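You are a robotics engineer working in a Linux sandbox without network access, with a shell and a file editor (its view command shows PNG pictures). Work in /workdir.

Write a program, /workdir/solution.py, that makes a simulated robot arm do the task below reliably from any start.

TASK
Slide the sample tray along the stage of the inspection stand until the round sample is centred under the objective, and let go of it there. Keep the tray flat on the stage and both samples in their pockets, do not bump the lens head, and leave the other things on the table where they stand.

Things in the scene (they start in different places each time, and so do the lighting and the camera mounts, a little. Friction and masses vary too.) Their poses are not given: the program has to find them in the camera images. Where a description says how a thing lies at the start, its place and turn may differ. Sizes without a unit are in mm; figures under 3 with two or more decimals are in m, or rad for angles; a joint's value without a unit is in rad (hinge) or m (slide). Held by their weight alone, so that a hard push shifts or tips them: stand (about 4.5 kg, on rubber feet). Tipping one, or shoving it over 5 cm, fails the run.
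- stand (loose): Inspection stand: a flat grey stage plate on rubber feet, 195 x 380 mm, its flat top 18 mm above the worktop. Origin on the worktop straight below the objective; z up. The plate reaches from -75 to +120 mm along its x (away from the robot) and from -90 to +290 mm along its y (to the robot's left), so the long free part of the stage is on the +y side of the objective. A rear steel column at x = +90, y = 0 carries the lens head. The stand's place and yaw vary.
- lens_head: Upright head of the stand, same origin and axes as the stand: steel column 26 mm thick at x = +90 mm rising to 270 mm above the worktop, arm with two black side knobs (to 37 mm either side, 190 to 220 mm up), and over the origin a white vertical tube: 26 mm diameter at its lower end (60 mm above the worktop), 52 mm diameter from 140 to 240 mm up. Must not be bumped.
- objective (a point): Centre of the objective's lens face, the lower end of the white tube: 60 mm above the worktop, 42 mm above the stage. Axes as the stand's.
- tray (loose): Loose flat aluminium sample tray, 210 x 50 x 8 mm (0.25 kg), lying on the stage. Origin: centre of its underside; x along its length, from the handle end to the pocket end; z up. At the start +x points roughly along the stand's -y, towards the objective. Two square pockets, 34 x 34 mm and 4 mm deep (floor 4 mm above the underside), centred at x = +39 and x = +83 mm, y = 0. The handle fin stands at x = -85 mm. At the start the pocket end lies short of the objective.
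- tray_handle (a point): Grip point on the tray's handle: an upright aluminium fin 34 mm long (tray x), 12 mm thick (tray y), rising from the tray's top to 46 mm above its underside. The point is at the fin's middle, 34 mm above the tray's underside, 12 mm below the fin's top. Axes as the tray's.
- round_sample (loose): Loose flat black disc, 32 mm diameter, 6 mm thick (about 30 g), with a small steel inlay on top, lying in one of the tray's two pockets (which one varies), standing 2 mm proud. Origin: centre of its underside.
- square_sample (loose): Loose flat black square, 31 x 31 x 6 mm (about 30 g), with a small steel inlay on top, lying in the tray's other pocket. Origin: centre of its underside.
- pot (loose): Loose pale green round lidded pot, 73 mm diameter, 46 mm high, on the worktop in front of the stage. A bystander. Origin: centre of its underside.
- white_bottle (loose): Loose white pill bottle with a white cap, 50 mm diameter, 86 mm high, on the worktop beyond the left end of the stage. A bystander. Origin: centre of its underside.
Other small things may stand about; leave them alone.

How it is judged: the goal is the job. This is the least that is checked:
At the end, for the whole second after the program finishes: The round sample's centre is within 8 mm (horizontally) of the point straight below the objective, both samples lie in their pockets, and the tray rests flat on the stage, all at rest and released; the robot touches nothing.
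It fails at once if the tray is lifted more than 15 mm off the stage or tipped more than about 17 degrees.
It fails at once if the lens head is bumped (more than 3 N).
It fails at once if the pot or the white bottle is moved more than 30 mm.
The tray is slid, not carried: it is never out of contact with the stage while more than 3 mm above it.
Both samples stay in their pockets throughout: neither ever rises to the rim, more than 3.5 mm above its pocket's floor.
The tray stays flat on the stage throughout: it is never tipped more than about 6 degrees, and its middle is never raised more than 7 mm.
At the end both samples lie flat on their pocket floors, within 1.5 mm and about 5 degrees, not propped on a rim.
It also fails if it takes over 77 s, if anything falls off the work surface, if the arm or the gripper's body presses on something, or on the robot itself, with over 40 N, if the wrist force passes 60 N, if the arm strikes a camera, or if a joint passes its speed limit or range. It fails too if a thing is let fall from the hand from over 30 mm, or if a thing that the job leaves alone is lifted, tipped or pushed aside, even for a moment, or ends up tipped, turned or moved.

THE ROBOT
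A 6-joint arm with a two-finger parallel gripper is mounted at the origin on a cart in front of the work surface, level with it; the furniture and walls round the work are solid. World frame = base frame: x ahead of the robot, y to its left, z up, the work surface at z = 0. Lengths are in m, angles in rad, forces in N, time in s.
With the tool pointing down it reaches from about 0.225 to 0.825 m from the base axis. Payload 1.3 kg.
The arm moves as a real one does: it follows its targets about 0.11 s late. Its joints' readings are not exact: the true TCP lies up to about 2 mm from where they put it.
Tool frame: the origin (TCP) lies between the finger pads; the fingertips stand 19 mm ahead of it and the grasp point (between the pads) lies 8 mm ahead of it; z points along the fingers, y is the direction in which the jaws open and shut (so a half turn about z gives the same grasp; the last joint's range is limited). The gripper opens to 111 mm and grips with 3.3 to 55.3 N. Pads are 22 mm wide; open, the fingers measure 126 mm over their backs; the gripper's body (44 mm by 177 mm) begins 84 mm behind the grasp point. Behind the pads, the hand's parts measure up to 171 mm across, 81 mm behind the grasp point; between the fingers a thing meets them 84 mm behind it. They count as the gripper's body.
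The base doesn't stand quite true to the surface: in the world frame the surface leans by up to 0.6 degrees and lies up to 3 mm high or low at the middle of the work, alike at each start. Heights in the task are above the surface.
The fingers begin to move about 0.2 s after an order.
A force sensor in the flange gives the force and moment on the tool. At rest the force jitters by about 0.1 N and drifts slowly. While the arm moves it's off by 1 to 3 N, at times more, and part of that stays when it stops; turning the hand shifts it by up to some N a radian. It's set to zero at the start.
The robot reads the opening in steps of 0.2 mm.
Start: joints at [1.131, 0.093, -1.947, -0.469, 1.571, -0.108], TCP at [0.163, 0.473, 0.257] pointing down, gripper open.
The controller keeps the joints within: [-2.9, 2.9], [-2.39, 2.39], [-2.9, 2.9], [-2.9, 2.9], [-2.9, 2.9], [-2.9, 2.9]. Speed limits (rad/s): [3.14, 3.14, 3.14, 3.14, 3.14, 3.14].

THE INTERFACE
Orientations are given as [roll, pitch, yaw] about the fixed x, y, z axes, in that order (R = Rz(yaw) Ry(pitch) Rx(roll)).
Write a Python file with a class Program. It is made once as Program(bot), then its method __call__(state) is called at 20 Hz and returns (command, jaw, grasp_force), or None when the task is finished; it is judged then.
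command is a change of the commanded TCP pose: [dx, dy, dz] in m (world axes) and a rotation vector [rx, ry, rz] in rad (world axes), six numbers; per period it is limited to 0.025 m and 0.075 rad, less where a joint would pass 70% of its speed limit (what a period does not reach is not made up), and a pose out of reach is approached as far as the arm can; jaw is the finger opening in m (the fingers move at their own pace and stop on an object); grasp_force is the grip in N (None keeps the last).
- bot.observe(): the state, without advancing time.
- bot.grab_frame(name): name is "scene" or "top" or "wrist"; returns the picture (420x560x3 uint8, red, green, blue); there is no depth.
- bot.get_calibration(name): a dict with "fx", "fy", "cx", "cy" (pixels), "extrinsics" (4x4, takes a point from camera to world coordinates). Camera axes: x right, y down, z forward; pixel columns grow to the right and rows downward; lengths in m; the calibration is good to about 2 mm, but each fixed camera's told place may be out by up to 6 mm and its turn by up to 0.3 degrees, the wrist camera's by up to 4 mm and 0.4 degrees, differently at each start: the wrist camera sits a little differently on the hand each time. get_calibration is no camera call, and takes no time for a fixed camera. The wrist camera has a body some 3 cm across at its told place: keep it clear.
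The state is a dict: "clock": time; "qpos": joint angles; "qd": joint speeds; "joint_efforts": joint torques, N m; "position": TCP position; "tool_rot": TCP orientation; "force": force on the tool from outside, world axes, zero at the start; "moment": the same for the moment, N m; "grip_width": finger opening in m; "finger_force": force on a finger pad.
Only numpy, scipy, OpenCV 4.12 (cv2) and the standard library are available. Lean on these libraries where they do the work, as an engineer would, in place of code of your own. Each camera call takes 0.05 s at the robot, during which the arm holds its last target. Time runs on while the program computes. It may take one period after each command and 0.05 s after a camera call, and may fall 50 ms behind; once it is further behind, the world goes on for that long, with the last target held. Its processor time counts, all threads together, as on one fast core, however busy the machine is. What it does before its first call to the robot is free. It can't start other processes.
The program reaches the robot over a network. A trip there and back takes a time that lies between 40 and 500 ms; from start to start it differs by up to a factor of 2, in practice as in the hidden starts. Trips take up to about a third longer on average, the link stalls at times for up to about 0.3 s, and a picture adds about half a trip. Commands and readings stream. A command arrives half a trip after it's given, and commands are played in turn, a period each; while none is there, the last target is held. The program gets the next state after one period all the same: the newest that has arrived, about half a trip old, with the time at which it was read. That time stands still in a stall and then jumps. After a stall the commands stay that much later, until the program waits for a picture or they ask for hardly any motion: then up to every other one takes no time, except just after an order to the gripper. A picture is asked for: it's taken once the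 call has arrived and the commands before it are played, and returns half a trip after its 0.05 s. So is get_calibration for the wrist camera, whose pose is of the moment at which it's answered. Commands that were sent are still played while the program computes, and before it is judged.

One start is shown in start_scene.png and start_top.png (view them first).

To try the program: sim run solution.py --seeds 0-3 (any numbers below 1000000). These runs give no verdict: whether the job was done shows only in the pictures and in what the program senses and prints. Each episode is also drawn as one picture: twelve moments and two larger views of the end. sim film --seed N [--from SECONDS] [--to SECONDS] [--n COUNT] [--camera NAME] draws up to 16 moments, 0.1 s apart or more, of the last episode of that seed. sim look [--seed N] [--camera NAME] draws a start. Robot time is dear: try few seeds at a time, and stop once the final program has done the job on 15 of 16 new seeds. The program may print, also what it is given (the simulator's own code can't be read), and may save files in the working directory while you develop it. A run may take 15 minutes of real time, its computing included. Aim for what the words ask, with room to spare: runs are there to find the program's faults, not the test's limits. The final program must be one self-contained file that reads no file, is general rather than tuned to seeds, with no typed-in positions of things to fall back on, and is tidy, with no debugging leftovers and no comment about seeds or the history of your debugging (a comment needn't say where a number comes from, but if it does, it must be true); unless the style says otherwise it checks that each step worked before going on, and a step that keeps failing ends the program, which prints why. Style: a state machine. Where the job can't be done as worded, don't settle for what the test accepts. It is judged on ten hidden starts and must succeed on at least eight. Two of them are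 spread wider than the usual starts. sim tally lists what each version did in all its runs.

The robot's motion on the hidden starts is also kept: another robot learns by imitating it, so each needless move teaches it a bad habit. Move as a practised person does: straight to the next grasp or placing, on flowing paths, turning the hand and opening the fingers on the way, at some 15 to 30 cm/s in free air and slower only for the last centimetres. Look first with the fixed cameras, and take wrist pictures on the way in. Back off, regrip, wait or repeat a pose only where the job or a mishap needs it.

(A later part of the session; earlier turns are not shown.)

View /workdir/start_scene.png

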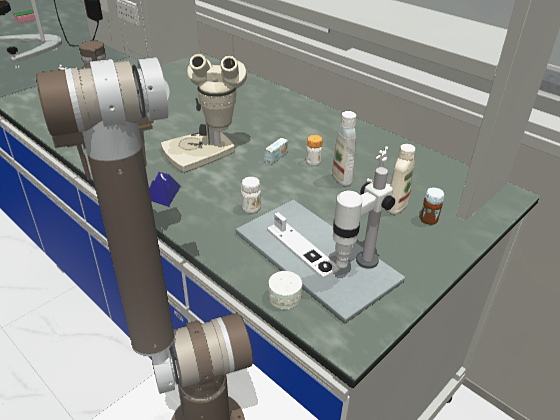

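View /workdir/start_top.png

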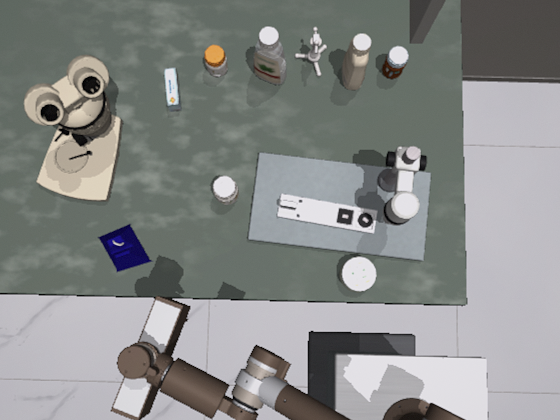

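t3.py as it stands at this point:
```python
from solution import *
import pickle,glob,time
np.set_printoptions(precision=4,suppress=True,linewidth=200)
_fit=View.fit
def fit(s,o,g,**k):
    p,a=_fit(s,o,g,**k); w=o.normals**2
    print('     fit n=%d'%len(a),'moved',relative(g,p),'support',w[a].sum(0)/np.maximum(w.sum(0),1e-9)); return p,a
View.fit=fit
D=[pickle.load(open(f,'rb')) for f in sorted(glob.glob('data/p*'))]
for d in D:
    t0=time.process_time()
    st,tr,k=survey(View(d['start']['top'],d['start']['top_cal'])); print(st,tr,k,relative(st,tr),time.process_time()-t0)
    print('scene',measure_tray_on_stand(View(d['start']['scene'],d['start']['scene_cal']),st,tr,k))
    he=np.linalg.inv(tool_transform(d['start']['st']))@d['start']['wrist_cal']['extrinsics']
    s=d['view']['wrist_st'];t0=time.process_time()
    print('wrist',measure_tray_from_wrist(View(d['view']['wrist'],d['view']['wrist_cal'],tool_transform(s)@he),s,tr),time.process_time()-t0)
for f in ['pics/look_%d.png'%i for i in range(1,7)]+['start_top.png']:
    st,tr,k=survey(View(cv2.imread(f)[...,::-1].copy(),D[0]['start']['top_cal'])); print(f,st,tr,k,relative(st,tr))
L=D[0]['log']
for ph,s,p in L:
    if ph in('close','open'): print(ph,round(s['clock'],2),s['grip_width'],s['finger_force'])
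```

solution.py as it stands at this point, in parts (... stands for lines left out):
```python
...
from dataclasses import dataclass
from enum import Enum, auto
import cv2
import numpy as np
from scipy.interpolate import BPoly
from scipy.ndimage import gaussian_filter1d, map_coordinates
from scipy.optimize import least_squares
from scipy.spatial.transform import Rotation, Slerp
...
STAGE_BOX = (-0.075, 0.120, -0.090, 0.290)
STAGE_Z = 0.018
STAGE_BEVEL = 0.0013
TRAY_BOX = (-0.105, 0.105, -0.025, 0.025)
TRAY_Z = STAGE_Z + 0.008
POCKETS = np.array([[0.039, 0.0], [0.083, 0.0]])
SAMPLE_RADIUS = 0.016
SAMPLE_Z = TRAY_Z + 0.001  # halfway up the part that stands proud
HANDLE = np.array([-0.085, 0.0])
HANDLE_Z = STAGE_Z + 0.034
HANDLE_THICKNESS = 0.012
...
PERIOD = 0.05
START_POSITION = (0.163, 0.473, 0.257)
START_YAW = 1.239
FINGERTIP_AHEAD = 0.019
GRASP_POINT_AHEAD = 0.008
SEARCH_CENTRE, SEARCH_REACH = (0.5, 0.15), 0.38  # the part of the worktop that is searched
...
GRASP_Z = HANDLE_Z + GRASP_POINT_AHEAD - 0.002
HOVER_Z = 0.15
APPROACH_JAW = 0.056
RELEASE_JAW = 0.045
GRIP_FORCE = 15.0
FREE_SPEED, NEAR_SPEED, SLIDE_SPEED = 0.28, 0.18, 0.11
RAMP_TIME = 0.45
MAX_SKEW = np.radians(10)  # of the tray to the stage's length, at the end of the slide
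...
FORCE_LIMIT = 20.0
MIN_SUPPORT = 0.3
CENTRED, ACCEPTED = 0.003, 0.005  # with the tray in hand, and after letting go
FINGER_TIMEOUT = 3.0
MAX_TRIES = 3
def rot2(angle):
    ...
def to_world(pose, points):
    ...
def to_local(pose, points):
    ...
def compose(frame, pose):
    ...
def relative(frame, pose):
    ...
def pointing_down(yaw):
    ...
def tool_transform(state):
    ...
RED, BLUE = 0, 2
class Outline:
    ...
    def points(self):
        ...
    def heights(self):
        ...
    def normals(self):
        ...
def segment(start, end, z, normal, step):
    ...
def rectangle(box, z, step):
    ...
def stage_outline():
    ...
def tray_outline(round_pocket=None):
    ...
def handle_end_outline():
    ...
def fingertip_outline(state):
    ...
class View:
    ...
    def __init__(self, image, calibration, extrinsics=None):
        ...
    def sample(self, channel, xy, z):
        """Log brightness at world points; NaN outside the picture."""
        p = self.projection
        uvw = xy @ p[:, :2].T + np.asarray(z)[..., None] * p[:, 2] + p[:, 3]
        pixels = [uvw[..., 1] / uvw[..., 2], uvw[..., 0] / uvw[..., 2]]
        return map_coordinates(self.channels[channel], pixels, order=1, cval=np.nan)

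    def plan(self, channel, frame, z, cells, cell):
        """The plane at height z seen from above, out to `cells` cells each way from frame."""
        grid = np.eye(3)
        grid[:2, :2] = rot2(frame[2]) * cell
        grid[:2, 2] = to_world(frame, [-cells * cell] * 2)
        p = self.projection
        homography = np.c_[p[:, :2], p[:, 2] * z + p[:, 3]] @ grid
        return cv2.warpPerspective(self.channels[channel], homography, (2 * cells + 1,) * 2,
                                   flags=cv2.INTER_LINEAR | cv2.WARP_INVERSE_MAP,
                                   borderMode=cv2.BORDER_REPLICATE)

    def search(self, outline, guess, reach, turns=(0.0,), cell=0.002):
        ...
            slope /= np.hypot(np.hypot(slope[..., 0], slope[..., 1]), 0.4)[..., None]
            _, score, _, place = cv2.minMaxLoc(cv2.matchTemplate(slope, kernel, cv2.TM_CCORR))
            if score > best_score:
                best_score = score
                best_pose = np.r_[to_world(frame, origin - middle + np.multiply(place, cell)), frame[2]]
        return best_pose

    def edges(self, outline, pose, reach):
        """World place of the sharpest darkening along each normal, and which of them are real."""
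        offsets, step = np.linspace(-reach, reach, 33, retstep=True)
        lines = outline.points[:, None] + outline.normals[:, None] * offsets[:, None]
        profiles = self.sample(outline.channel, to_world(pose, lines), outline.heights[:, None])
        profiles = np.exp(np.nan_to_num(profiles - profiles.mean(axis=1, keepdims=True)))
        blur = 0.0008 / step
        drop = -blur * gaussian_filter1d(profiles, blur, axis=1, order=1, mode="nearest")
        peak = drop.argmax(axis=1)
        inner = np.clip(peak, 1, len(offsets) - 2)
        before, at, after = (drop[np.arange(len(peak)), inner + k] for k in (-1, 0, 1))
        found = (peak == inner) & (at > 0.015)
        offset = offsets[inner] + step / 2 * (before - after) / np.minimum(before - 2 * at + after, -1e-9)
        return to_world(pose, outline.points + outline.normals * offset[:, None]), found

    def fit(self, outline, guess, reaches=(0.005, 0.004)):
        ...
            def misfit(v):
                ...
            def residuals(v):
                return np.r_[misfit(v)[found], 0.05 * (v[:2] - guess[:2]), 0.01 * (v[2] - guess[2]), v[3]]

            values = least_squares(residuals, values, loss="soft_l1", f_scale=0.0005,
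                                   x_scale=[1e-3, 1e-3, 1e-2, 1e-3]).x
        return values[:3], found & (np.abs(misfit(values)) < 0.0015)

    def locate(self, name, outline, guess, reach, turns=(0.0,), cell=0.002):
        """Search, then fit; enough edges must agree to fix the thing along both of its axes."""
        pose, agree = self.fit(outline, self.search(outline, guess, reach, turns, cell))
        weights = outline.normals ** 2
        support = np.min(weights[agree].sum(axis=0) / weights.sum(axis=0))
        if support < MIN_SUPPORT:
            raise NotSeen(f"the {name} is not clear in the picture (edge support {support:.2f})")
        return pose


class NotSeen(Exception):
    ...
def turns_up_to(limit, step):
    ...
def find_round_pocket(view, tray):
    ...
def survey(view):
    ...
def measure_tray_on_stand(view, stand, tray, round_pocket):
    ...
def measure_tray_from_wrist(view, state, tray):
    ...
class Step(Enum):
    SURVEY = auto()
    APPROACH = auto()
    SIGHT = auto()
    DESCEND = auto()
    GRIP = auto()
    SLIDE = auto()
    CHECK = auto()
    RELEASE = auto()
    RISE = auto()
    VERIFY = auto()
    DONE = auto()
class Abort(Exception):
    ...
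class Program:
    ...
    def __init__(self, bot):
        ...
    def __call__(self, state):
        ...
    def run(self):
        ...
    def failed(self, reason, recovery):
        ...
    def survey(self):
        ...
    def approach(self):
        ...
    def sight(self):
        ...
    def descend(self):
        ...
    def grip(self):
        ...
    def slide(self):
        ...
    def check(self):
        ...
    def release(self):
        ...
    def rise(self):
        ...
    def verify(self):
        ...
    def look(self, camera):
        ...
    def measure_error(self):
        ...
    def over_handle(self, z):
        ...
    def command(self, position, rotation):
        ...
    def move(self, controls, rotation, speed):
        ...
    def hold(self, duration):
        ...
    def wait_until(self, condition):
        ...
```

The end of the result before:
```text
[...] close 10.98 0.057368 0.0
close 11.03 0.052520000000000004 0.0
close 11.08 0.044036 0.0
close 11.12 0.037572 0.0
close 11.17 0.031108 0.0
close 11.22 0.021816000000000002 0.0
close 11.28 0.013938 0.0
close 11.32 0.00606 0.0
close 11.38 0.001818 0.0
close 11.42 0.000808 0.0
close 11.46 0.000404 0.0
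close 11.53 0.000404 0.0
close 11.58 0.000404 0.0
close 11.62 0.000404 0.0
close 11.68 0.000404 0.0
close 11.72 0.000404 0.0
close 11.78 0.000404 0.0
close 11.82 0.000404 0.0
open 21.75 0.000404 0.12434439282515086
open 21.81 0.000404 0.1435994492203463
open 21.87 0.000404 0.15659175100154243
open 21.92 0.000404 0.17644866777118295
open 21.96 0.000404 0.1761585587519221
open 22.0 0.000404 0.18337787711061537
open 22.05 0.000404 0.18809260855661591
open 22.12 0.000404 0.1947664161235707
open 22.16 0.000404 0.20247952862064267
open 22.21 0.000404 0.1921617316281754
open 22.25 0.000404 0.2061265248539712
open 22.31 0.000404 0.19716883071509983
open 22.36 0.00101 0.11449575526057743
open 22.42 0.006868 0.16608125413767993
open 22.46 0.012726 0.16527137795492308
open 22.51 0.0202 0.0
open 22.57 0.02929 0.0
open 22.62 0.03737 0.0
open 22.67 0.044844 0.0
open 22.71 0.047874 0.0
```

```bash
cd /workdir; python3 - <<'E'
s=open('solution.py').read()
a=s.index("    def plan(self"); b=s.index("    def edges(self")
s=s[:a]+'''    def plan(self, channel, corner, z, size, cell):
        """The plane at height z seen from above, as a grid that starts at the pose `corner`."""
        grid = np.eye(3)
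        grid[:2] = np.c_[rot2(corner[2]) * cell, corner[:2]]
        p = self.projection
        homography = np.c_[p[:, :2], p[:, 2] * z + p[:, 3]] @ grid
        return cv2.warpPerspective(self.channels[channel], homography, size.tolist(),
                                   flags=cv2.INTER_LINEAR | cv2.WARP_INVERSE_MAP,
                                   borderMode=cv2.BORDER_REPLICATE)

    def search(self, outline, guess, reach, turns, cell):
        """The pose within reach of guess at which most of the outline lies on edges."""
        index = np.round(outline.points / cell).astype(int)
        low, size, margin = index.min(axis=0), np.ptp(index, axis=0) + 1, round(reach / cell)
        kernel = np.zeros((size[1], size[0], 2), np.float32)
        np.add.at(kernel, tuple((index - low).T[::-1]), -outline.normals)
        middle = outline.points.mean(axis=0)
        candidates = []
        for turn in turns:
            frame = compose(guess, np.r_[middle - rot2(turn) @ middle, turn])
            corner = compose(frame, np.r_[(low - margin) * cell, 0.0])
            plan = self.plan(outline.channel, corner, outline.heights[0], size + 2 * margin, cell)
            slope_x, slope_y = cv2.Sobel(plan, -1, 1, 0), cv2.Sobel(plan, -1, 0, 1)
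            strength = np.sqrt(slope_x ** 2 + slope_y ** 2 + 0.4 ** 2)  # strong edges count alike
            slope = cv2.merge([slope_x / strength, slope_y / strength])
            _, score, _, place = cv2.minMaxLoc(cv2.matchTemplate(slope, kernel, cv2.TM_CCORR))
            candidates.append((score, compose(frame, np.r_[np.subtract(place, margin) * cell, 0.0])))
        return max(candidates, key=lambda candidate: candidate[0])[1]

'''+s[b:]
s=s.replace("def locate(self, name, outline, guess, reach, turns=(0.0,), cell=0.002)","def locate(self, name, outline, guess, reach, turns, cell=0.002)")
open('solution.py','w').write(s)
E
python3 t3.py | grep -v -e ^close -e ^open -e "fit n"
cat > mkdbg.py <<'E'
s=open('solution.py').read()
s+='''

import pickle,time as _t
class Spy:
    def __init__(s,bot,d): s.b=bot; s.d=d
    def observe(s): return s.b.observe()
    def get_calibration(s,n):
        c=s.b.get_calibration(n); s.d['cal'][n]=c; return c
    def grab_frame(s,n):
        im=s.b.grab_frame(n); s.d['pics'].append((s.prog.step.name,n,im,s.b.observe(),s.prog.position.copy(),None if s.prog.stand is None else (s.prog.stand.copy(),s.prog.tray.copy(),s.prog.round_pocket))); return im
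_P=Program
class Program(_P):
    def __init__(s,bot):
        s.d={'cal':{},'pics':[],'log':[]}; spy=Spy(bot,s.d); spy.prog=s; _P.__init__(s,spy)
    def measure_error(s):
        e=_P.measure_error(s); r=relative(s.stand,s.tray)
        print('  ',s.step.name,'err mm',np.round(1e3*to_world(r,POCKETS[s.round_pocket]),1),'skew',round(np.degrees(r[2])+90,2),'track',np.round(1e3*(s.bot.observe()['position']-s.position),1)); return e
    def __call__(s,st):
        c=_P.__call__(s,st); s.d['log'].append((s.step.name,st,s.position.copy()))
        if c is None:
            s.bot.grab_frame('top'); s.d['he']=s.hand_eye
            print('   stand',np.round(s.stand,3),'pocket',s.round_pocket)
            pickle.dump(s.d,open('data/r%d.pkl'%(_t.time()*1000),'wb'))
        return c
'''
open('dbg.py','w').write(s)
E
python3 mkdbg.py; sim run dbg.py --seeds 0-1
```

```text
[ 0.5236  0.1259 -0.149 ] [ 0.554   0.2829 -1.6603] 0 [ 0.0068  0.1598 -1.5114] 0.9437525520000001
scene [ 0.0072  0.1609 -1.5136]
wrist [ 0.5471  0.2819 -1.6519] 0.06164155799999982
[0.4574 0.0405 0.1345] [ 0.4341  0.1795 -1.4611] 1 [-0.0045  0.1408 -1.5956] 0.7352407699999999
scene [-0.0038  0.1397 -1.5974]
wrist [ 0.4374  0.1713 -1.4565] 0.04089548799999987
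pics/look_1.png [ 0.5236  0.1259 -0.149 ] [ 0.554   0.283  -1.6603] 0 [ 0.0067  0.1598 -1.5113]
pics/look_2.png [0.4979 0.0571 0.1558] [ 0.471   0.1956 -1.4394] 1 [-0.0051  0.141  -1.5953]
pics/look_3.png [ 0.5293  0.0753 -0.0909] [ 0.5455  0.2269 -1.7776] 0 [ 0.0024  0.1524 -1.6867]
pics/look_4.png [0.5524 0.1146 0.0425] [ 0.5372  0.2559 -1.6178] 0 [-0.0092  0.1418 -1.6603]
pics/look_5.png [ 0.5466  0.1208 -0.0958] [ 0.5624  0.2593 -1.7517] 1 [ 0.0025  0.1394 -1.656 ]
pics/look_6.png [ 0.537   0.039  -0.0455] [ 0.5293  0.186  -1.7349] 0 [-0.0144  0.1465 -1.6894]
start_top.png [ 0.4469  0.086  -0.1173] [ 0.4639  0.2137 -1.7454] 1 [ 0.0019  0.1288 -1.6282]
seed 0: ran (14.72 s, 0.24 s of it while the program computed)
  peaks (forces smoothed over 0.04 s; joint_speed as a share of its limit): {'wrist_N': 9.44, 'joint_speed': 0.21}
  printed:
       CHECK err mm [0.2 3.4] skew 2.88 track [2.2 3.  0.7]
    CHECK: the sample is 3.4 mm off centre; going on with SLIDE
       CHECK err mm [0.6 0.3] skew 3.03 track [2.1 3.2 0.7]
       VERIFY err mm [ 0.7 -0.4] skew 2.93 track [-0.6 -0.9 -0.1]
    Done: the round sample is 0.8 mm from the objective's axis.
       stand [ 0.518  0.12  -0.149] pocket 0
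seed 1: ran (14.38 s, 0.21 s of it while the program computed)
  peaks (forces smoothed over 0.04 s; joint_speed as a share of its limit): {'wrist_N': 11.64, 'joint_speed': 0.3}
  printed:
       CHECK err mm [-1.6  4.3] skew -1.98 track [1.6 3.2 0.5]
    CHECK: the sample is 4.6 mm off centre; going on with SLIDE
       CHECK err mm [-0.6  0. ] skew -1.99 track [1.2 3.3 0.5]
       VERIFY err mm [-0.4 -0.4] skew -1.84 track [-0.6 -0.7  0. ]
    Done: the round sample is 0.5 mm from the objective's axis.
       stand [0.458 0.034 0.134] pocket 1
seed 0 drawn, picture: /workdir/pics/film_6_0.png
seed 1 drawn, picture: /workdir/pics/film_6_1.png
2 run
```

View /workdir/pics/film_6_1.png

```bash
cd /workdir; cat > plog.py <<'E'
import pickle,glob,sys,numpy as np
np.set_printoptions(precision=1,suppress=True,linewidth=200)
F=sorted(glob.glob('data/r*'))
for i in sys.argv[1:]:
    d=pickle.load(open(F[int(i)],'rb'))
    for ph,s,p in d['log']:
        if ph not in('APPROACH',): print(ph[:4],'%.2f'%s['clock'],1e3*s['position'],1e3*p,s['force'],np.round(s['moment']*100),'%.1f %.1f'%(s['grip_width']*1e3,s['finger_force']),1e3*np.array([(s['tool_rot'][0]%(2*np.pi))-np.pi,s['tool_rot'][1]]))
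E
python3 plog.py -1; python3 plog.py -2 | grep -e SLID -e RELE
```

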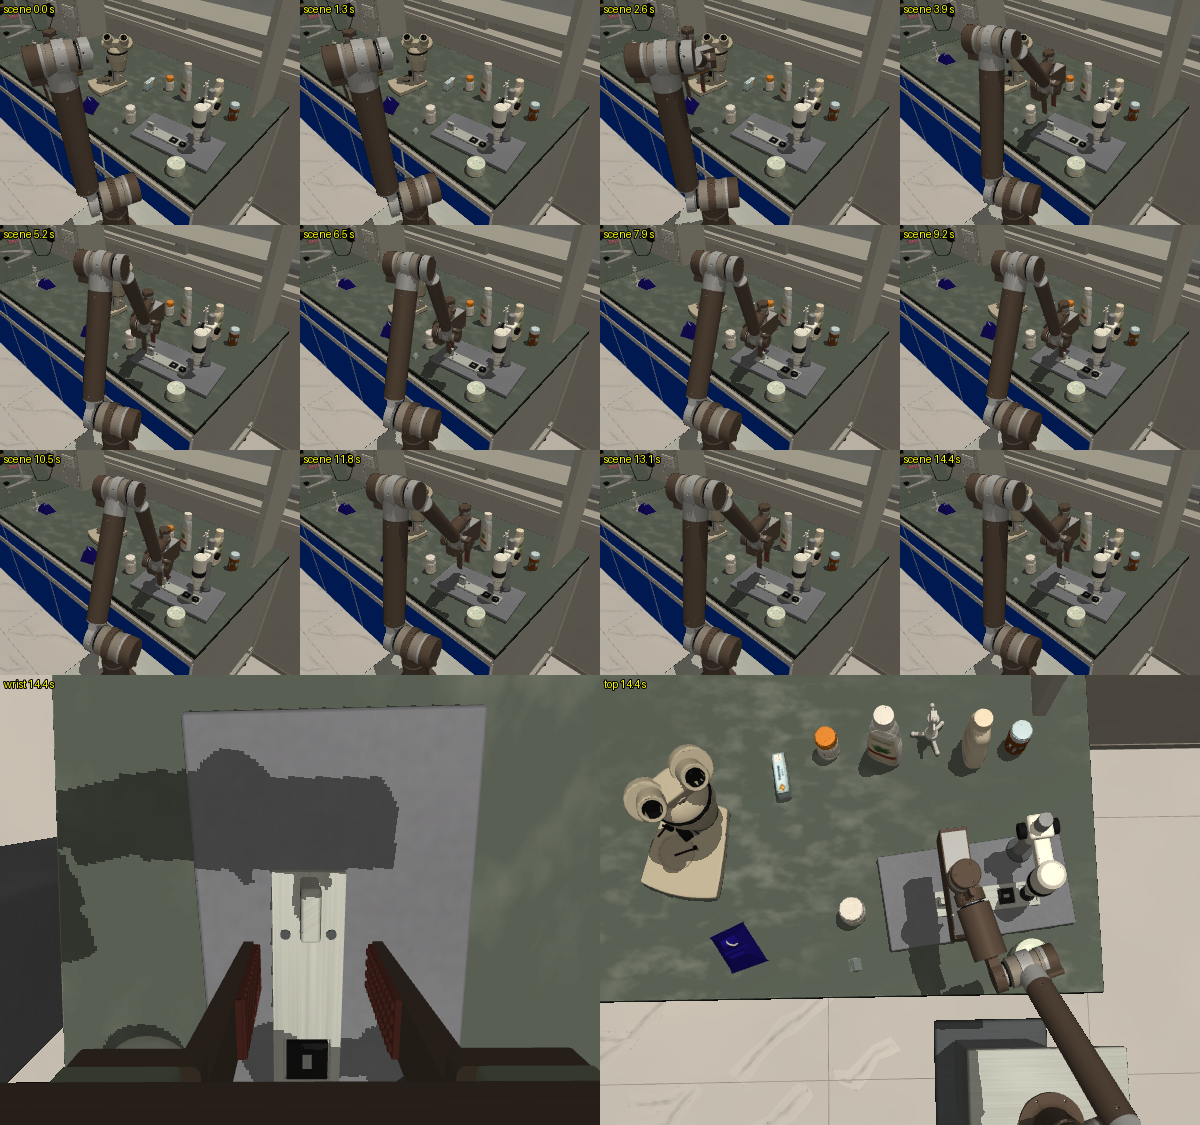

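```text
DESC 3.32 [532.1 373.6 198.8] [561.6 367.6 149.9] [-0.6 -1.1  0.5] [2. 5. 0.] 56.0 0.0 [2.4 0.7]
DESC 4.04 [562.4 366.6 151.6] [561.5 367.5 149.3] [-1.8  0.5  0.2] [1. 6. 1.] 56.0 0.0 [-3.6  2.1]
DESC 4.10 [562.1 366.8 151.1] [561.3 367.3 147.7] [-1.9  0.3 -0. ] [1. 7. 0.] 56.0 0.0 [-2.5  2.2]
DESC 4.14 [561.9 366.9 151. ] [560.9 367.  144.7] [-1.9  0.1 -0.1] [3. 7. 0.] 56.0 0.0 [-1.9  1.7]
DESC 4.20 [561.7 367.1 150.8] [560.4 366.5 140.1] [-1.7  0.4  0.2] [1. 7. 2.] 56.0 0.0 [-1.2  1.1]
DESC 4.25 [561.5 367.3 150.7] [559.8 365.8 134. ] [-1.6  0.4  0.2] [3. 7. 1.] 56.0 0.0 [-0.7  0.9]
DESC 4.28 [561.5 367.3 150.7] [559.1 365.1 126.5] [-1.6  0.3 -0.2] [-0.  5. -1.] 56.0 0.0 [-0.7  0.9]
DESC 4.34 [561.5 367.5 150.7] [558.4 364.4 117.9] [-1.7  0.3 -0.1] [ 0.  6. -1.] 56.0 0.0 [-0.9  0.7]
DESC 4.39 [561.4 367.5 150.6] [557.7 363.7 108.8] [-1.7  0.3 -0.1] [1. 6. 1.] 56.0 0.0 [-0.9  0.7]
DESC 4.44 [561.4 367.5 150.6] [557.2 363.2  99.6] [-1.6  0.3 -0.1] [0. 6. 0.] 56.0 0.0 [-0.9  0.8]
DESC 4.50 [561.3 367.6 150.5] [556.7 362.7  90.4] [-1.5  0.3  0. ] [-1.  6.  0.] 56.0 0.0 [-0.7  0.8]
DESC 4.54 [561.3 367.6 150.4] [556.4 362.4  81.8] [-1.7  0.4  0.1] [0. 7. 0.] 56.0 0.0 [-1.   0.7]
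DESC 4.58 [561.3 367.7 150.1] [556.2 362.2  74.2] [-1.5  0.3  0.1] [1. 6. 0.] 56.0 0.0 [-1.4  0.4]
DESC 4.65 [561.3 367.6 148.6] [556.1 362.1  68. ] [-1.5  0.3  0.3] [0. 7. 1.] 56.0 0.0 [-2.3 -0.2]
DESC 4.70 [560.9 367.5 146. ] [556.1 362.1  63.4] [-1.9 -0.   1. ] [1. 5. 1.] 56.0 0.0 [-2.7 -0.4]
DESC 4.74 [560.5 367.3 142.6] [556.  362.   60.3] [-1.6 -0.2  0.9] [1. 6. 2.] 56.0 0.0 [-2.7 -0.4]
DESC 4.80 [559.6 366.8 135.9] [556.  362.   58.7] [-2.   0.   0.2] [0. 7. 0.] 56.0 0.0 [-2.3 -0.2]
DESC 4.84 [558.8 366.5 129.8] [556.  362.   58.1] [-1.8  0.   0.6] [-0.  8.  2.] 56.0 0.0 [-1.8  0.2]
DESC 4.90 [557.6 366.  120.3] [556. 362.  58.] [-1.4 -0.2  0.7] [ 0.  7. -0.] 56.0 0.0 [-1.2  0.6]
GRIP 4.94 [556.8 365.6 112.8] [556. 362.  58.] [-1.2  0.4  0.9] [ 1.  7. -1.] 56.0 0.0 [-0.6  0.9]
GRIP 4.98 [556.1 365.3 105.1] [556. 362.  58.] [-1.  -0.   0.7] [-1.  7.  2.] 56.0 0.0 [-0.1  1.3]
GRIP 5.05 [554.9 365.   92.9] [556. 362.  58.] [-1.9 -0.1 -0.2] [ 0.  8. -1.] 56.0 0.0 [1.2 0.9]
GRIP 5.08 [554.4 365.   86.9] [556. 362.  58.] [-1.9  0.1 -0.8] [0. 7. 0.] 56.0 0.0 [ 2.7 -0.3]
GRIP 5.14 [553.9 364.6  77.4] [556. 362.  58.] [-3.  -0.5 -1.8] [-1.  7.  1.] 56.0 0.0 [ 3.9 -0.4]
GRIP 5.20 [553.5 364.3  69.5] [556. 362.  58.] [-1.8 -0.6 -0.9] [0. 6. 0.] 56.0 0.0 [4.6 0. ]
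GRIP 5.23 [553.4 364.2  66. ] [556. 362.  58.] [-1.5 -0.3 -0.4] [-1.  6.  1.] 56.0 0.0 [ 4.8 -0.1]
GRIP 5.30 [553.7 363.9  61.2] [556. 362.  58.] [-1.4  0.2 -0.7] [2. 6. 1.] 56.0 0.0 [ 4.2 -0.5]
GRIP 5.34 [554.1 363.7  59.7] [556. 362.  58.] [-1.9  0.4 -0.2] [1. 8. 0.] 56.0 0.0 [ 3.3 -0.9]
GRIP 5.40 [554.7 363.3  58.8] [556. 362.  58.] [-2.   0.6 -0.4] [ 0.  8. -0.] 56.0 0.0 [ 1.8 -1.1]
GRIP 5.44 [555.1 363.1  58.8] [556. 362.  58.] [-2.1  0.2  0.4] [2. 6. 1.] 56.0 0.0 [ 0.9 -1.3]
GRIP 5.50 [555.5 362.8  58.9] [556. 362.  58.] [-2.1  0.1 -0. ] [ 1.  7. -0.] 56.0 0.0 [-0.  -1.5]
GRIP 5.55 [555.7 362.6  58.9] [556. 362.  58.] [-1.8  0.2  0.5] [-1.  8. -0.] 56.0 0.0 [-0.3 -1.3]
GRIP 5.60 [555.8 362.3  58.9] [556. 362.  58.] [-2.  0.  0.] [0. 7. 0.] 54.1 0.0 [-0.3 -1.2]
GRIP 5.63 [555.9 362.2  58.9] [556. 362.  58.] [-2.1  0.3  0.1] [1. 7. 2.] 50.7 0.0 [-0.3 -1.1]
GRIP 5.70 [556.  362.   58.9] [556. 362.  58.] [-2.   0.3  0. ] [-0.  7. -0.] 41.2 0.0 [-0.5 -0.9]
GRIP 5.75 [556.  362.   58.9] [556. 362.  58.] [-1.8  0.1 -0. ] [1. 7. 1.] 33.5 0.0 [-0.5 -0.9]
GRIP 5.79 [556.1 361.9  58.9] [556. 362.  58.] [-1.7  0.   0.3] [ 1.  8. -0.] 27.1 0.0 [-0.6 -0.8]
GRIP 5.85 [556.1 361.9  58.9] [556. 362.  58.] [-1.8  0.2 -0. ] [0. 7. 1.] 17.8 0.0 [-0.6 -0.8]
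SLID 5.90 [556. 362.  59.] [556. 362.  58.] [-2.5 -0.1  1.1] [-3. 27. -1.] 11.9 15.0 [-0.2 -1.3]
SLID 5.95 [556.1 361.9  59. ] [555.9 361.6  58. ] [-1.8 -0.1  0.9] [-6. 24. -2.] 11.9 15.0 [-0.4 -1. ]
SLID 6.00 [556.1 362.   59. ] [555.7 360.7  58. ] [-1.8  0.   1.3] [-5. 24.  0.] 11.9 15.0 [-0.4 -1.1]
SLID 6.05 [556.1 361.9  59. ] [555.3 358.9  58. ] [-2.2 -0.1  1.1] [-3. 24. -1.] 11.9 15.0 [-0.6 -1. ]
SLID 6.10 [556.1 362.   59. ] [554.7 356.2  58. ] [-2.1  0.4  0.8] [-0. 21. -1.] 11.9 15.0 [-0.3 -1.1]
SLID 6.15 [556.1 361.9  59. ] [553.9 352.6  58. ] [-2.   0.1  0.4] [-1. 20. -1.] 11.9 15.0 [-0.5 -1. ]
SLID 6.18 [556.1 361.9  59. ] [552.9 348.2  58. ] [-2.2  0.2  0.7] [-1. 23.  1.] 11.9 15.0 [-0.4 -1.1]
SLID 6.25 [556.1 361.9  59. ] [551.7 343.2  58. ] [-2.2  0.2  0.6] [-2. 20.  0.] 11.9 15.0 [-0.5 -1. ]
SLID 6.30 [556.1 362.   59. ] [550.5 337.9  58. ] [-2.5 -0.1  1.3] [-4. 27.  1.] 11.9 15.0 [-0.6 -1. ]
SLID 6.34 [556.1 362.   58.9] [549.3 332.5  58. ] [-2.5 -0.1  1.8] [-7. 36.  1.] 11.9 15.0 [-0.6 -1. ]
SLID 6.40 [556.2 361.9  58.9] [548.1 327.1  58. ] [-2.8 -0.3  2.2] [-9. 40. -0.] 11.9 15.0 [-0.6 -1. ]
SLID 6.45 [556.1 361.9  58.9] [546.9 321.8  58. ] [-2.4  0.2  2.2] [-2. 31.  0.] 11.9 15.0 [-0.7 -1.2]
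SLID 6.50 [556.1 361.9  58.9] [545.6 316.4  58. ] [-2.   0.7  2.7] [ 3. 25.  0.] 11.9 15.0 [-1.3 -1.8]
SLID 6.54 [556.1 361.9  58.9] [544.4 311.   58. ] [-1.5  1.6  3.3] [20. 16.  1.] 11.9 15.0 [-1.6 -3.4]
SLID 6.59 [556.  361.5  58.9] [543.2 305.6  58. ] [-1.3  2.4  5. ] [28. 15.  1.] 11.9 15.0 [-2.5 -5. ]
SLID 6.65 [555.9 360.3  58.8] [542.  300.3  58. ] [-0.7  3.8  8.2] [46. 19.  1.] 11.9 15.0 [-3.5 -8.2]
SLID 6.70 [555.4 357.6  58.8] [540.7 294.9  58. ] [-0.2  3.5  9. ] [41. 17. -3.] 11.9 15.0 [-4.5 -8. ]
SLID 6.74 [554.8 354.5  58.8] [539.5 289.5  58. ] [-1.2  3.5  9.2] [43. 22. -3.] 12.1 15.0 [-4.5 -8.6]
SLID 6.80 [553.7 349.2  58.8] [538.3 284.1  58. ] [-1.4  3.3  8.9] [42. 20. -3.] 12.1 15.0 [-4.7 -8.5]
SLID 6.84 [552.8 345.   58.8] [537.1 278.8  58. ] [-0.8  3.1  9.2] [42. 23. -2.] 12.1 15.0 [-4.7 -8.4]
SLID 6.89 [551.7 339.6  58.8] [535.9 273.4  58. ] [-1.   3.  10.1] [40. 21. -4.] 12.1 15.0 [-4.7 -8.3]
SLID 6.93 [550.7 335.1  58.8] [534.6 268.   58. ] [-1.   3.4  9.5] [40. 22. -3.] 12.1 15.0 [-4.7 -8.2]
SLID 7.00 [549.2 327.9  58.8] [533.4 262.7  58. ] [-1.1  3.4  9.1] [39. 20. -2.] 12.1 15.0 [-4.8 -8.1]
SLID 7.04 [548.2 323.4  58.8] [532.3 257.7  58. ] [-1.1  2.9  9.4] [41. 21. -2.] 12.1 15.0 [-4.8 -8.1]
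SLID 7.09 [547.  317.9  58.8] [531.3 253.3  58. ] [-1.5  3.7  9.4] [41. 20. -2.] 12.1 15.0 [-4.7 -8. ]
SLID 7.15 [545.6 311.6  58.8] [530.5 249.7  58. ] [-0.8  3.6  9.7] [39. 20. -2.] 12.1 15.0 [-4.8 -8. ]
SLID 7.20 [544.4 306.2  58.8] [529.8 247.   58. ] [-1.2  3.5  9. ] [41. 20. -3.] 12.1 15.0 [-4.8 -7.9]
SLID 7.25 [543.2 300.8  58.7] [529.4 245.2  58. ] [-1.2  3.3  8.1] [40. 20. -3.] 12.1 15.0 [-4.8 -7.8]
SLID 7.30 [542.  295.4  58.7] [529.2 244.3  58. ] [-1.1  2.9  8.6] [40. 21. -3.] 12.1 15.0 [-4.8 -7.8]
SLID 7.34 [541.  290.9  58.7] [529.1 243.9  58. ] [-0.3  2.8  9. ] [41. 21. -3.] 12.1 15.0 [-4.7 -7.7]
SLID 7.40 [539.6 284.6  58.7] [529.1 243.9  58. ] [-1.1  3.3  9.6] [41. 21. -3.] 12.1 15.0 [-4.8 -7.8]
SLID 7.43 [538.8 281.   58.7] [529.1 243.9  58. ] [-1.1  3.5  8.9] [38. 20. -2.] 12.1 15.0 [-4.8 -7.7]
SLID 7.50 [537.2 273.8  58.7] [529.1 243.9  58. ] [-1.   3.4  9.2] [42. 19. -3.] 12.1 15.0 [-4.8 -7.6]
SLID 7.55 [536.1 268.4  58.7] [529.1 243.8  58. ] [-0.6  3.5  8.8] [43. 19. -1.] 12.1 15.0 [-4.8 -7.5]
SLID 8.97 [531.4 246.8  58.7] [529.1 243.7  58. ] [-0.7  3.1  8.9] [42. 16. -3.] 11.9 15.0 [-5.  -7.2]
SLID 9.03 [531.4 246.9  58.7] [529.  243.5  58. ] [-0.6  3.1  8.9] [41. 15. -2.] 11.9 15.0 [-5.1 -7.2]
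SLID 9.07 [531.4 246.8  58.7] [528.9 243.   58. ] [-0.6  3.1  8.9] [42. 15. -4.] 11.9 15.0 [-5.1 -7.2]
SLID 9.13 [531.4 246.8  58.7] [528.8 242.2  58. ] [-0.7  3.2  8.8] [43. 13. -2.] 11.9 15.0 [-5.1 -7.2]
SLID 9.18 [531.4 246.9  58.7] [528.6 241.4  58. ] [-0.8  3.1  8.9] [43. 15. -3.] 11.9 15.0 [-5.1 -7.2]
SLID 9.22 [531.4 246.8  58.7] [528.5 240.9  58. ] [-0.7  3.   8.7] [41. 14. -4.] 11.9 15.0 [-5.1 -7.2]
SLID 9.28 [531.4 246.8  58.7] [528.5 240.7  58. ] [-0.6  3.1  8.8] [42. 14. -2.] 11.9 15.0 [-5.  -7.2]
SLID 9.33 [531.4 246.9  58.7] [528.4 240.5  58. ] [-0.7  3.2  8.8] [42. 15. -3.] 11.9 15.0 [-5.1 -7.2]
SLID 9.38 [531.4 246.8  58.7] [528.4 240.5  58. ] [-0.5  3.3  8.7] [41. 16. -2.] 11.9 15.0 [-5.1 -7.2]
SLID 9.43 [531.4 246.8  58.7] [528.4 240.5  58. ] [-0.7  3.1  8.8] [42. 15. -4.] 11.9 15.0 [-5.1 -7.2]
SLID 9.45 [531.4 246.8  58.7] [528.4 240.5  58. ] [-0.6  3.1  8.7] [41. 14. -3.] 11.9 15.0 [-5.1 -7.2]
RELE 9.53 [531.4 246.8  58.7] [528.4 240.5  58. ] [-0.6  3.1  8.8] [41. 16. -6.] 11.9 15.0 [-5.1 -7.2]
RELE 10.29 [530.6 243.7  58.7] [528.4 240.5  58. ] [-1.   2.7  9.1] [41. 19. -3.] 11.9 15.0 [-4.9 -7.3]
RELE 10.34 [530.6 243.7  58.7] [528.4 240.5  58. ] [-0.9  2.9  9.1] [41. 19. -3.] 11.9 15.0 [-4.9 -7.3]
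RELE 10.39 [530.5 243.7  58.7] [528.4 240.5  58. ] [-0.9  2.9  8.8] [41. 19. -4.] 11.9 15.0 [-4.9 -7.3]
RELE 10.44 [530.5 243.7  58.7] [528.4 240.5  58. ] [-1.   3.   9.3] [41. 18. -2.] 11.9 15.0 [-4.9 -7.3]
RELE 10.49 [530.6 243.7  58.7] [528.4 240.5  58. ] [-1.1  2.7  9. ] [42. 18. -2.] 11.9 15.0 [-4.9 -7.3]
RELE 10.53 [530.6 243.7  58.7] [528.4 240.5  58. ] [-1.   2.9  9.1] [42. 19. -2.] 11.9 15.0 [-4.9 -7.3]
RELE 10.59 [530.6 243.7  58.7] [528.4 240.5  58. ] [-0.8  3.   9.2] [43. 19. -5.] 11.9 15.0 [-4.9 -7.3]
RELE 10.63 [530.5 243.7  58.7] [528.4 240.5  58. ] [-0.9  2.8  9.3] [41. 18. -3.] 11.9 15.0 [-4.9 -7.3]
RELE 10.68 [530.6 243.7  58.7] [528.4 240.5  58. ] [-0.8  3.   9.1] [41. 18. -2.] 11.9 15.0 [-4.9 -7.3]
RELE 10.74 [530.6 243.7  58.7] [528.4 240.5  58. ] [-0.9  2.8  9.2] [41. 18. -4.] 11.9 15.0 [-4.9 -7.3]
RELE 10.78 [530.6 243.7  58.7] [528.4 240.5  58. ] [-1.   2.7  9.2] [42. 19. -4.] 11.9 15.0 [-4.9 -7.3]
RELE 10.83 [530.6 243.7  58.7] [528.4 240.5  58. ] [-1.   2.8  9.2] [41. 19. -3.] 11.9 15.0 [-4.9 -7.3]
RELE 10.88 [530.2 242.2  57.8] [528.4 240.5  58. ] [-0.5  0.8  2.4] [ 5. -2.  1.] 13.1 0.0 [-4.3 -0.1]
RISE 10.94 [526.9 237.3  53.1] [528.4 240.5  58.1] [-2.4 -0.7 -2.8] [-4. 16.  0.] 19.6 0.0 [ 4.7 14.4]
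RISE 10.99 [528.2 235.9  54.3] [528.4 240.5  58.7] [-1.7 -0.2 -0.2] [-3.  6. -0.] 26.7 0.0 [ 0.8 14.5]
RISE 11.03 [528.9 235.8  54.9] [528.4 240.5  60.3] [-0.9  0.2  1.4] [ 3. -0. -1.] 33.1 0.0 [ 0.4 10.3]
RISE 11.09 [527.7 235.   53. ] [528.4 240.5  63.4] [-2.  -0.2 -1.7] [-0. 10. -1.] 41.0 0.0 [ 6.6 10.3]
RISE 11.12 [528.  235.   53.7] [528.4 240.5  68. ] [-2.6 -0.3 -0.5] [-1. 10.  0.] 43.0 0.0 [5.5 8.8]
RISE 11.18 [529.  235.4  55.1] [528.4 240.5  74.1] [-1.6  0.4  0.3] [2. 1. 0.] 44.2 0.0 [2.5 6.3]
RISE 11.23 [528.3 235.5  55. ] [528.4 240.5  81.7] [-1.9  0.5 -0.7] [-1.  7.  1.] 44.8 0.0 [4.3 5.7]
RISE 11.28 [528.4 236.1  55.5] [528.4 240.5  90.3] [-2.2  0.  -0.3] [-1.  6. -0.] 44.8 0.0 [4.1 3. ]
RISE 11.33 [528.5 236.6  56.3] [528.4 240.5  99.4] [-2.   0.1 -0.1] [1. 6. 0.] 45.0 0.0 [3.6 0.6]
RISE 11.39 [528.5 236.7  56.6] [528.4 240.5 108.6] [-2.   0.1 -0.2] [-0.  7.  0.] 45.0 0.0 [ 3.5 -0.1]
RISE 11.43 [528.5 236.7  56.8] [528.4 240.5 117.7] [-1.8 -0.  -0.6] [0. 6. 1.] 45.0 0.0 [ 3.1 -0.3]
RISE 11.47 [528.6 236.8  57.1] [528.4 240.5 126.3] [-2.   0.1 -0.7] [-0.  6.  1.] 45.0 0.0 [ 2.6 -0.5]
RISE 11.53 [528.6 236.7  57.9] [528.4 240.5 133.9] [-1.8  0.2 -0.2] [2. 6. 2.] 45.0 0.0 [ 2.4 -0.6]
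RISE 11.58 [528.1 236.5  59. ] [528.4 240.5 140. ] [-1.7  0.4 -0.7] [0. 5. 0.] 45.0 0.0 [3.8 0.1]
RISE 11.63 [527.3 236.3  61.1] [528.4 240.5 144.6] [-1.9 -0.1  0.2] [-2.  6. -0.] 45.0 0.0 [5.7 0.9]
RISE 11.69 [526.2 235.9  65.1] [528.4 240.5 147.7] [-2.2 -0.6 -0.2] [-3.  8.  2.] 45.0 0.0 [8.2 2.1]
RISE 11.73 [526.  235.9  69.5] [528.4 240.5 149.3] [-1.  -0.6 -0.8] [-1.  7.  1.] 45.0 0.0 [9.  2.4]
RISE 11.79 [526.4 236.2  78.1] [528.4 240.5 149.9] [-2.  -0.1 -0.6] [-0.  7. -0.] 45.0 0.0 [7.5 1.7]
RISE 11.84 [526.7 236.5  86.6] [528.4 240.5 150. ] [-2.1 -0.5 -0.1] [-1.  6.  1.] 45.0 0.0 [6.3 1.2]
DONE 11.89 [526.9 236.6  95.5] [528.4 240.5 150. ] [-1.3 -0.8 -0.9] [ 1.  4. -0.] 45.0 0.0 [5.7 0.9]
SLID 6.05 [425.2 257.1  58.9] [424.9 257.4  58. ] [2.5 1.9 2. ] [-0.  2. 12.] 12.1 15.0 [-1.2 -0.3]
SLID 6.10 [425.3 257.   58.9] [425. 257.  58.] [1.3 1.5 2.6] [-3. 10. -1.] 11.9 14.9 [-1.5 -0.2]
SLID 6.14 [425.2 257.   58.9] [425.2 256.1  58. ] [1.2 1.8 1.5] [ 3.  8. -2.] 11.9 14.9 [-1.1 -1.2]
SLID 6.18 [425.2 257.   58.9] [425.7 254.4  58. ] [1.2 1.7 1.5] [ 2. 10. -1.] 11.9 14.9 [-1.2 -1.1]
SLID 6.24 [425.2 257.   58.9] [426.3 251.8  58. ] [1.2 1.8 1.3] [ 2. 12.  1.] 11.9 14.9 [-1.  -1.2]
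SLID 6.28 [425.2 257.   58.9] [427.2 248.4  58. ] [1.1 1.7 1.2] [-1. 14. -0.] 11.9 14.9 [-1.  -0.9]
SLID 6.35 [425.2 257.   58.9] [428.2 244.2  58. ] [1.1 1.6 1.2] [ 1. 13. -1.] 11.9 14.9 [-1.1 -1.1]
SLID 6.39 [425.2 257.   58.9] [429.5 239.4  58. ] [1.  1.7 1.4] [-0. 11.  0.] 11.9 14.9 [-1.1 -1. ]
SLID 6.44 [425.2 257.   58.9] [430.7 234.3  58. ] [1.1 1.8 1.2] [ 1. 12. -1.] 11.9 14.9 [-1.  -1.1]
SLID 6.50 [425.2 257.   58.9] [432.  229.2  58. ] [1.1 1.7 1.2] [ 2. 12. -1.] 11.9 14.9 [-1.1 -1. ]
SLID 6.53 [425.2 257.   58.9] [433.3 224.   58. ] [1.  1.8 1.2] [-0. 14. -1.] 11.9 14.9 [-1. -1.]
SLID 6.60 [425.3 257.   58.9] [434.6 218.9  58. ] [1.3 1.9 1.3] [ 0. 14. -2.] 11.9 14.9 [-1.1 -1.1]
SLID 6.65 [425.2 257.   58.9] [435.8 214.1  58. ] [1.1 1.8 1.3] [-1. 13. -1.] 11.9 14.9 [-1.1 -1. ]
SLID 6.69 [425.2 257.   58.9] [436.9 209.9  58. ] [1.2 1.8 1.5] [ 1. 12. -2.] 11.9 14.9 [-1. -1.]
SLID 6.75 [425.2 257.   58.9] [437.8 206.5  58. ] [1.5 2.2 1.5] [7. 7. 0.] 11.9 14.9 [-1.1 -1.3]
SLID 6.80 [425.2 257.   58.9] [438.4 203.9  58. ] [1.9 2.6 1.3] [11. -3. -2.] 11.9 14.9 [-1.2 -1.7]
SLID 6.85 [425.  256.8  58.9] [438.8 202.2  58. ] [1.3 4.1 2.3] [28.  8.  0.] 11.9 14.9 [-0.3 -4. ]
SLID 6.88 [425.2 256.2  58.8] [439.1 201.3  58. ] [1.2 4.2 3.8] [33. 23. -3.] 11.9 14.9 [-0.2 -5.2]
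SLID 6.94 [426.4 253.   58.8] [439.1 201.   58. ] [0.8 4.5 6.1] [36. 26. -2.] 11.9 15.0 [-1.  -5.8]
SLID 7.00 [427.9 249.3  58.7] [439.2 200.9  58. ] [0.1 4.3 8.7] [42. 43. -9.] 11.9 15.0 [-1.8 -7.5]
SLID 7.03 [428.9 246.8  58.7] [439.2 200.9  58. ] [0.4 4.6 9.6] [43. 43. -8.] 11.9 15.0 [-2.6 -8. ]
SLID 7.09 [430.9 241.6  58.7] [439.2 200.9  58. ] [ 0.4  5.  10.4] [49. 38. -8.] 12.1 15.0 [-3.7 -8.4]
SLID 7.13 [432.1 237.4  58.6] [439.2 200.9  58. ] [ 0.2  5.3 11.4] [46. 37. -5.] 12.1 15.0 [-4.  -8.2]
SLID 8.02 [440.8 204.1  58.5] [439.2 200.8  58. ] [ 1.   4.6 10.9] [47. 34. -8.] 12.1 15.1 [-4.3 -7.8]
SLID 8.08 [440.8 204.1  58.5] [439.4 200.5  58. ] [ 1.1  4.5 10.9] [49. 33. -9.] 12.1 15.1 [-4.3 -7.8]
SLID 8.13 [440.8 204.1  58.5] [439.7 199.8  58. ] [ 1.   4.7 10.7] [50. 33. -7.] 12.1 15.1 [-4.3 -7.9]
SLID 8.16 [440.8 204.1  58.5] [440.2 198.9  58. ] [ 1.1  4.8 10.6] [48. 34. -9.] 12.1 15.1 [-4.3 -7.9]
SLID 8.22 [440.8 204.1  58.5] [440.7 198.   58. ] [ 0.8  4.5 10.9] [49. 34. -8.] 12.1 15.1 [-4.3 -7.9]
SLID 8.28 [440.8 204.1  58.5] [441.1 197.4  58. ] [ 1.   4.7 10.7] [47. 34. -8.] 12.1 15.1 [-4.4 -7.9]
SLID 8.33 [440.8 204.1  58.5] [441.3 197.   58. ] [ 1.   4.6 10.8] [49. 34. -9.] 12.1 15.1 [-4.3 -7.8]
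SLID 8.38 [440.8 204.1  58.5] [441.3 196.9  58. ] [ 1.   4.7 10.8] [47. 34. -7.] 12.1 15.1 [-4.3 -7.8]
SLID 8.43 [440.8 204.1  58.5] [441.3 196.9  58. ] [ 0.9  4.5 10.7] [49. 33. -9.] 12.1 15.1 [-4.3 -7.9]
SLID 8.47 [440.8 204.1  58.5] [441.3 196.9  58. ] [ 1.1  4.6 10.8] [48. 34. -8.] 12.1 15.1 [-4.3 -7.8]
SLID 8.53 [440.8 204.1  58.5] [441.3 196.9  58. ] [ 1.   4.6 10.9] [47. 33. -9.] 12.1 15.1 [-4.4 -7.9]
RELE 8.58 [440.8 204.1  58.5] [441.3 196.9  58. ] [ 0.9  4.7 10.7] [50. 34. -8.] 12.1 15.1 [-4.4 -7.9]
RELE 9.46 [442.6 200.1  58.5] [441.3 196.9  58. ] [ 0.2  4.5 10.9] [48. 46. -9.] 12.1 15.1 [-4.2 -8. ]
RELE 9.51 [442.6 200.2  58.5] [441.3 196.9  58. ] [ 0.1  4.5 11.1] [48. 47. -9.] 12.1 15.1 [-4.2 -8.1]
RELE 9.56 [442.6 200.1  58.5] [441.3 196.9  58. ] [ 0.3  4.5 11.3] [48. 47. -8.] 12.1 15.1 [-4.2 -8. ]
RELE 9.61 [442.6 200.1  58.5] [441.3 196.9  58. ] [ 0.1  4.6 11.2] [46. 47. -9.] 12.1 15.1 [-4.1 -8. ]
RELE 9.65 [442.6 200.1  58.5] [441.3 196.9  58. ] [ 0.2  4.5 11.1] [47. 48. -8.] 12.1 15.1 [-4.2 -8. ]
RELE 9.70 [442.6 200.1  58.5] [441.3 196.9  58. ] [ 0.1  4.5 11.2] [46. 47. -9.] 12.1 15.1 [-4.1 -8. ]
RELE 9.76 [442.5 200.1  58.5] [441.3 196.9  58. ] [ 0.   4.5 11.2] [47. 45. -9.] 12.1 15.1 [-4.1 -8. ]
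RELE 9.81 [442.6 200.1  58.5] [441.3 196.9  58. ] [ 0.2  4.5 11.2] [47. 46. -7.] 12.1 15.1 [-4.2 -8. ]
RELE 9.83 [442.6 200.1  58.5] [441.3 196.9  58. ] [ 0.2  4.6 11.2] [45. 47. -9.] 12.1 15.1 [-4.1 -8.1]
RELE 9.91 [442.6 200.1  58.5] [441.3 196.9  58. ] [ 0.1  4.4 11.2] [46. 49. -8.] 12.1 15.1 [-4.2 -8.1]
RELE 9.93 [442.6 200.1  58.5] [441.3 196.9  58. ] [ 0.3  4.7 11.2] [ 47.  46. -10.] 12.1 15.1 [-4.2 -8. ]
RELE 10.01 [442.6 200.1  58.5] [441.3 196.9  58. ] [ 0.1  4.5 11.1] [47. 48. -8.] 12.1 15.1 [-4.1 -8. ]
RELE 10.06 [442.6 200.1  58.5] [441.3 196.9  58. ] [ 0.1  4.5 11.1] [47. 46. -8.] 12.1 15.1 [-4.2 -8.1]
RELE 10.11 [442.6 200.1  58.5] [441.3 196.9  58. ] [-0.1  4.6 11.4] [47. 47. -9.] 12.1 15.1 [-4.2 -8.1]
RELE 10.16 [442.3 198.2  57.6] [441.3 196.9  58. ] [2.3 2.4 2.4] [  4. -11.  -1.] 13.1 0.0 [-2.4  1.3]
```

```bash
cd /workdir; python3 mkdbg.py; cp dbg.py exp.py; cat >> exp.py <<'E'

_Q=Program
class Program(_Q):
    def slide(s):
        global GRIP_FORCE
        np.set_printoptions(precision=1,suppress=True,linewidth=200)
        stroke=np.r_[s.stand[:2]-to_world(s.tray,POCKETS[s.round_pocket]),0]
        home=s.position.copy(); 
        def rep(tag,f0):
            st=s.state
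            print(tag,'err',1e3*(st['position']-s.position),'F',st['force']-f0,'M',100*st['moment'],'rot',1e3*(Rotation.from_euler('xyz',st['tool_rot'])*s.rotation.inv()).as_rotvec())
        for f,dz in ((15,0),(8,0),(8,0.0003),(8,0.0006),(5,0.0003)):
            GRIP_FORCE=f
            s.jaw=0.03; yield from s.hold(0.6)
            yield from s.move([home+[0,0,0.02]],s.rotation,0.1)
            yield from s.move([home],s.rotation,0.1); yield from s.hold(0.9); f0=s.state['force']
            s.jaw=0; yield from s.wait_until(lambda t:t['finger_force']>2)
            rep('\n%g %g grip'%(f,dz),f0); z=s.state['position'][2]+dz
            yield s.command(np.r_[s.position[:2],z],s.rotation)
            yield from s.move([s.position+stroke],s.rotation,SLIDE_SPEED); rep('   mid',f0)
            yield from s.hold(0.9); rep('   end',f0); s.measure_error()
            s.jaw=0.03; yield from s.hold(0.75);rep('   rel',f0); yield from s.hold(0.15); rep('   rel',f0)
            s.jaw=0; yield from s.hold(0.5)
            yield from s.move([np.r_[home[:2],z]],s.rotation,0.15)
            s.tray=compose(s.stand,relative(s.stand,s.tray))
            s.tray[:2]=s.stand[:2]-rot2(s.tray[2])@POCKETS[s.round_pocket]
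        return Step.DONE
E
sed -i 's/^        home=s.position.copy(); /        home=s.position.copy(); s.tray[:2]+=stroke[:2]/' exp.py; sim run exp.py --seeds 2
```

```text
seed 2: ran (56.36 s, 0.23 s of it while the program computed)
  peaks (forces smoothed over 0.04 s; joint_speed as a share of its limit): {'wrist_N': 6.81, 'joint_speed': 0.27}
  printed:
    
    15 0 grip err [ 0.  -0.3  0.6] F [ 0.  -0.6  0.7] M [-4.1  7.6  2. ] rot [ 0.3 -0.3  2.4]
       mid err [ 4.7 45.  -0.3] F [0.5 2.2 6.1] M [33.3 19.1 -3.7] rot [  6.1  -0.5 -12.7]
       end err [ 0.6  2.7 -0.4] F [0.6 2.  5.8] M [33.1 11.  -3.6] rot [  5.8  -0.6 -13.4]
       SLIDE err mm [-5.2  9.2] skew -8.73 track [ 0.6  2.7 -0.3]
       rel err [-1.7 -1.8 -3.6] F [-0.4  0.3 -1.1] M [-3.5  5.1  0.7] rot [-10.2   6.3 -10.2]
       rel err [-1.2 -4.5 -3.5] F [-0.2 -0.  -0.8] M [-4.   3.4 -1. ] rot [-13.4   5.4  -8.8]
    
    8 0 grip err [-0.5  0.3  0.4] F [ 0.5  0.  -0.8] M [6.  1.6 1.1] rot [  2.4   1.3 -10.2]
       mid err [ 5.2 44.2 -0.3] F [1.1 2.8 6.1] M [35.4 12.4 -3.3] rot [ 4.2 -1.7 -0.8]
       end err [ 1.1  1.7 -0.3] F [0.6 1.7 5.3] M [33.5  5.5 -3.9] rot [ 3.1 -1.8 -1.4]
       SLIDE err mm [-2.9  7.9] skew -8.27 track [ 1.1  1.7 -0.4]
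       rel err [-1.4 -3.4 -3.7] F [-0.7 -0.8 -1.4] M [-3.4  8.2 -0.6] rot [-14.9   5.2  -1.8]
       rel err [-0.8 -4.2 -3.2] F [ 0.2 -0.4 -1.1] M [-1.4  0.5  2. ] rot [-7.5  5.5 -5.4]
    
    8 0.0003 grip err [-0.4 -0.1  0.4] F [-0.1  0.2 -0.6] M [12.3  9.2 -0.3] rot [ 1.5  1.2 -0.4]
       mid err [ 4.6 42.7 -0.5] F [-0.5  1.7  4.9] M [36.6  4.7 -1.4] rot [4.  0.1 1.7]
       end err [-0.8 -0.7 -0.5] F [0.5 1.  1.3] M [20.1 -0.6 -0.8] rot [-1.6  2.5  0. ]
       SLIDE err mm [-3.9 13.7] skew -8.49 track [-0.9 -0.8 -0.4]
       rel err [-0.1 -0.6  0.7] F [0.1 0.  0.1] M [ 0.4 -2.3  0.8] rot [-0.4 -1.4 -0.1]
       rel err [-0.1 -0.7  1.1] F [-0.4 -0.2 -0.5] M [-0.2  1.9  0.7] rot [-0.3 -2.  -0.2]
    
    8 0.0006 grip err [-0.2 -0.1  0.6] F [ 0.5 -0.1  0.4] M [-1.8  3.1 -0. ] rot [ 0.  -0.2  0.2]
       mid err [ 3.2 38.9 -0.7] F [-0.2  0.2  0.2] M [25.3  5.  -1.9] rot [-1.2  3.4 -2.5]
       end err [-0.7 -1.  -0.3] F [-0.1 -0.2 -3.4] M [2.  4.1 0.7] rot [-1.5  1.9 -0.4]
       SLIDE err mm [-1.7 12.8] skew -7.97 track [-0.6 -0.8  0.1]
       rel err [ 0.9 -0.5  1.8] F [ 0.7 -0.5 -0.2] M [ 1.6 -5.4  0.5] rot [ 0.8 -4.9 -0.4]
       rel err [ 0.9 -0.4  2.3] F [-0.1 -0.1 -0.3] M [-1.   1.   0.1] rot [ 1.  -5.8 -0.3]
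    
    5 0.0003 grip err [ 0.2 -0.7  0.6] F [ 0.7 -0.3  0.6] M [ 1.8 -2.   2.4] rot [-0.9 -0.9  0.4]
       mid err [ 3.9 42.9 -0.5] F [1.3 2.4 4.7] M [38.8  1.5 -2.8] rot [ 4.1  1.5 -8.6]
       end err [-0.8 -0.8 -0.5] F [0.3 1.1 0.5] M [19.2  1.7  0.3] rot [-1.8  2.5 -0.5]
       SLIDE err mm [-2.1 12.1] skew -7.61 track [-1.  -0.9 -0.4]
       rel err [ 0.4 -0.6  1.4] F [1.  0.8 0.7] M [ 0.5 -2.4  1.2] rot [ 0.2 -3.3 -0.2]
       rel err [ 0.3 -0.6  1.7] F [ 0.  -0.1  0. ] M [-1.4  0.3  1.1] rot [ 0.4 -3.8 -0.3]
       stand [ 0.5  0.1 -0.1] pocket 0
seed 2 drawn, picture: /workdir/pics/film_7_2.png
1 run
```

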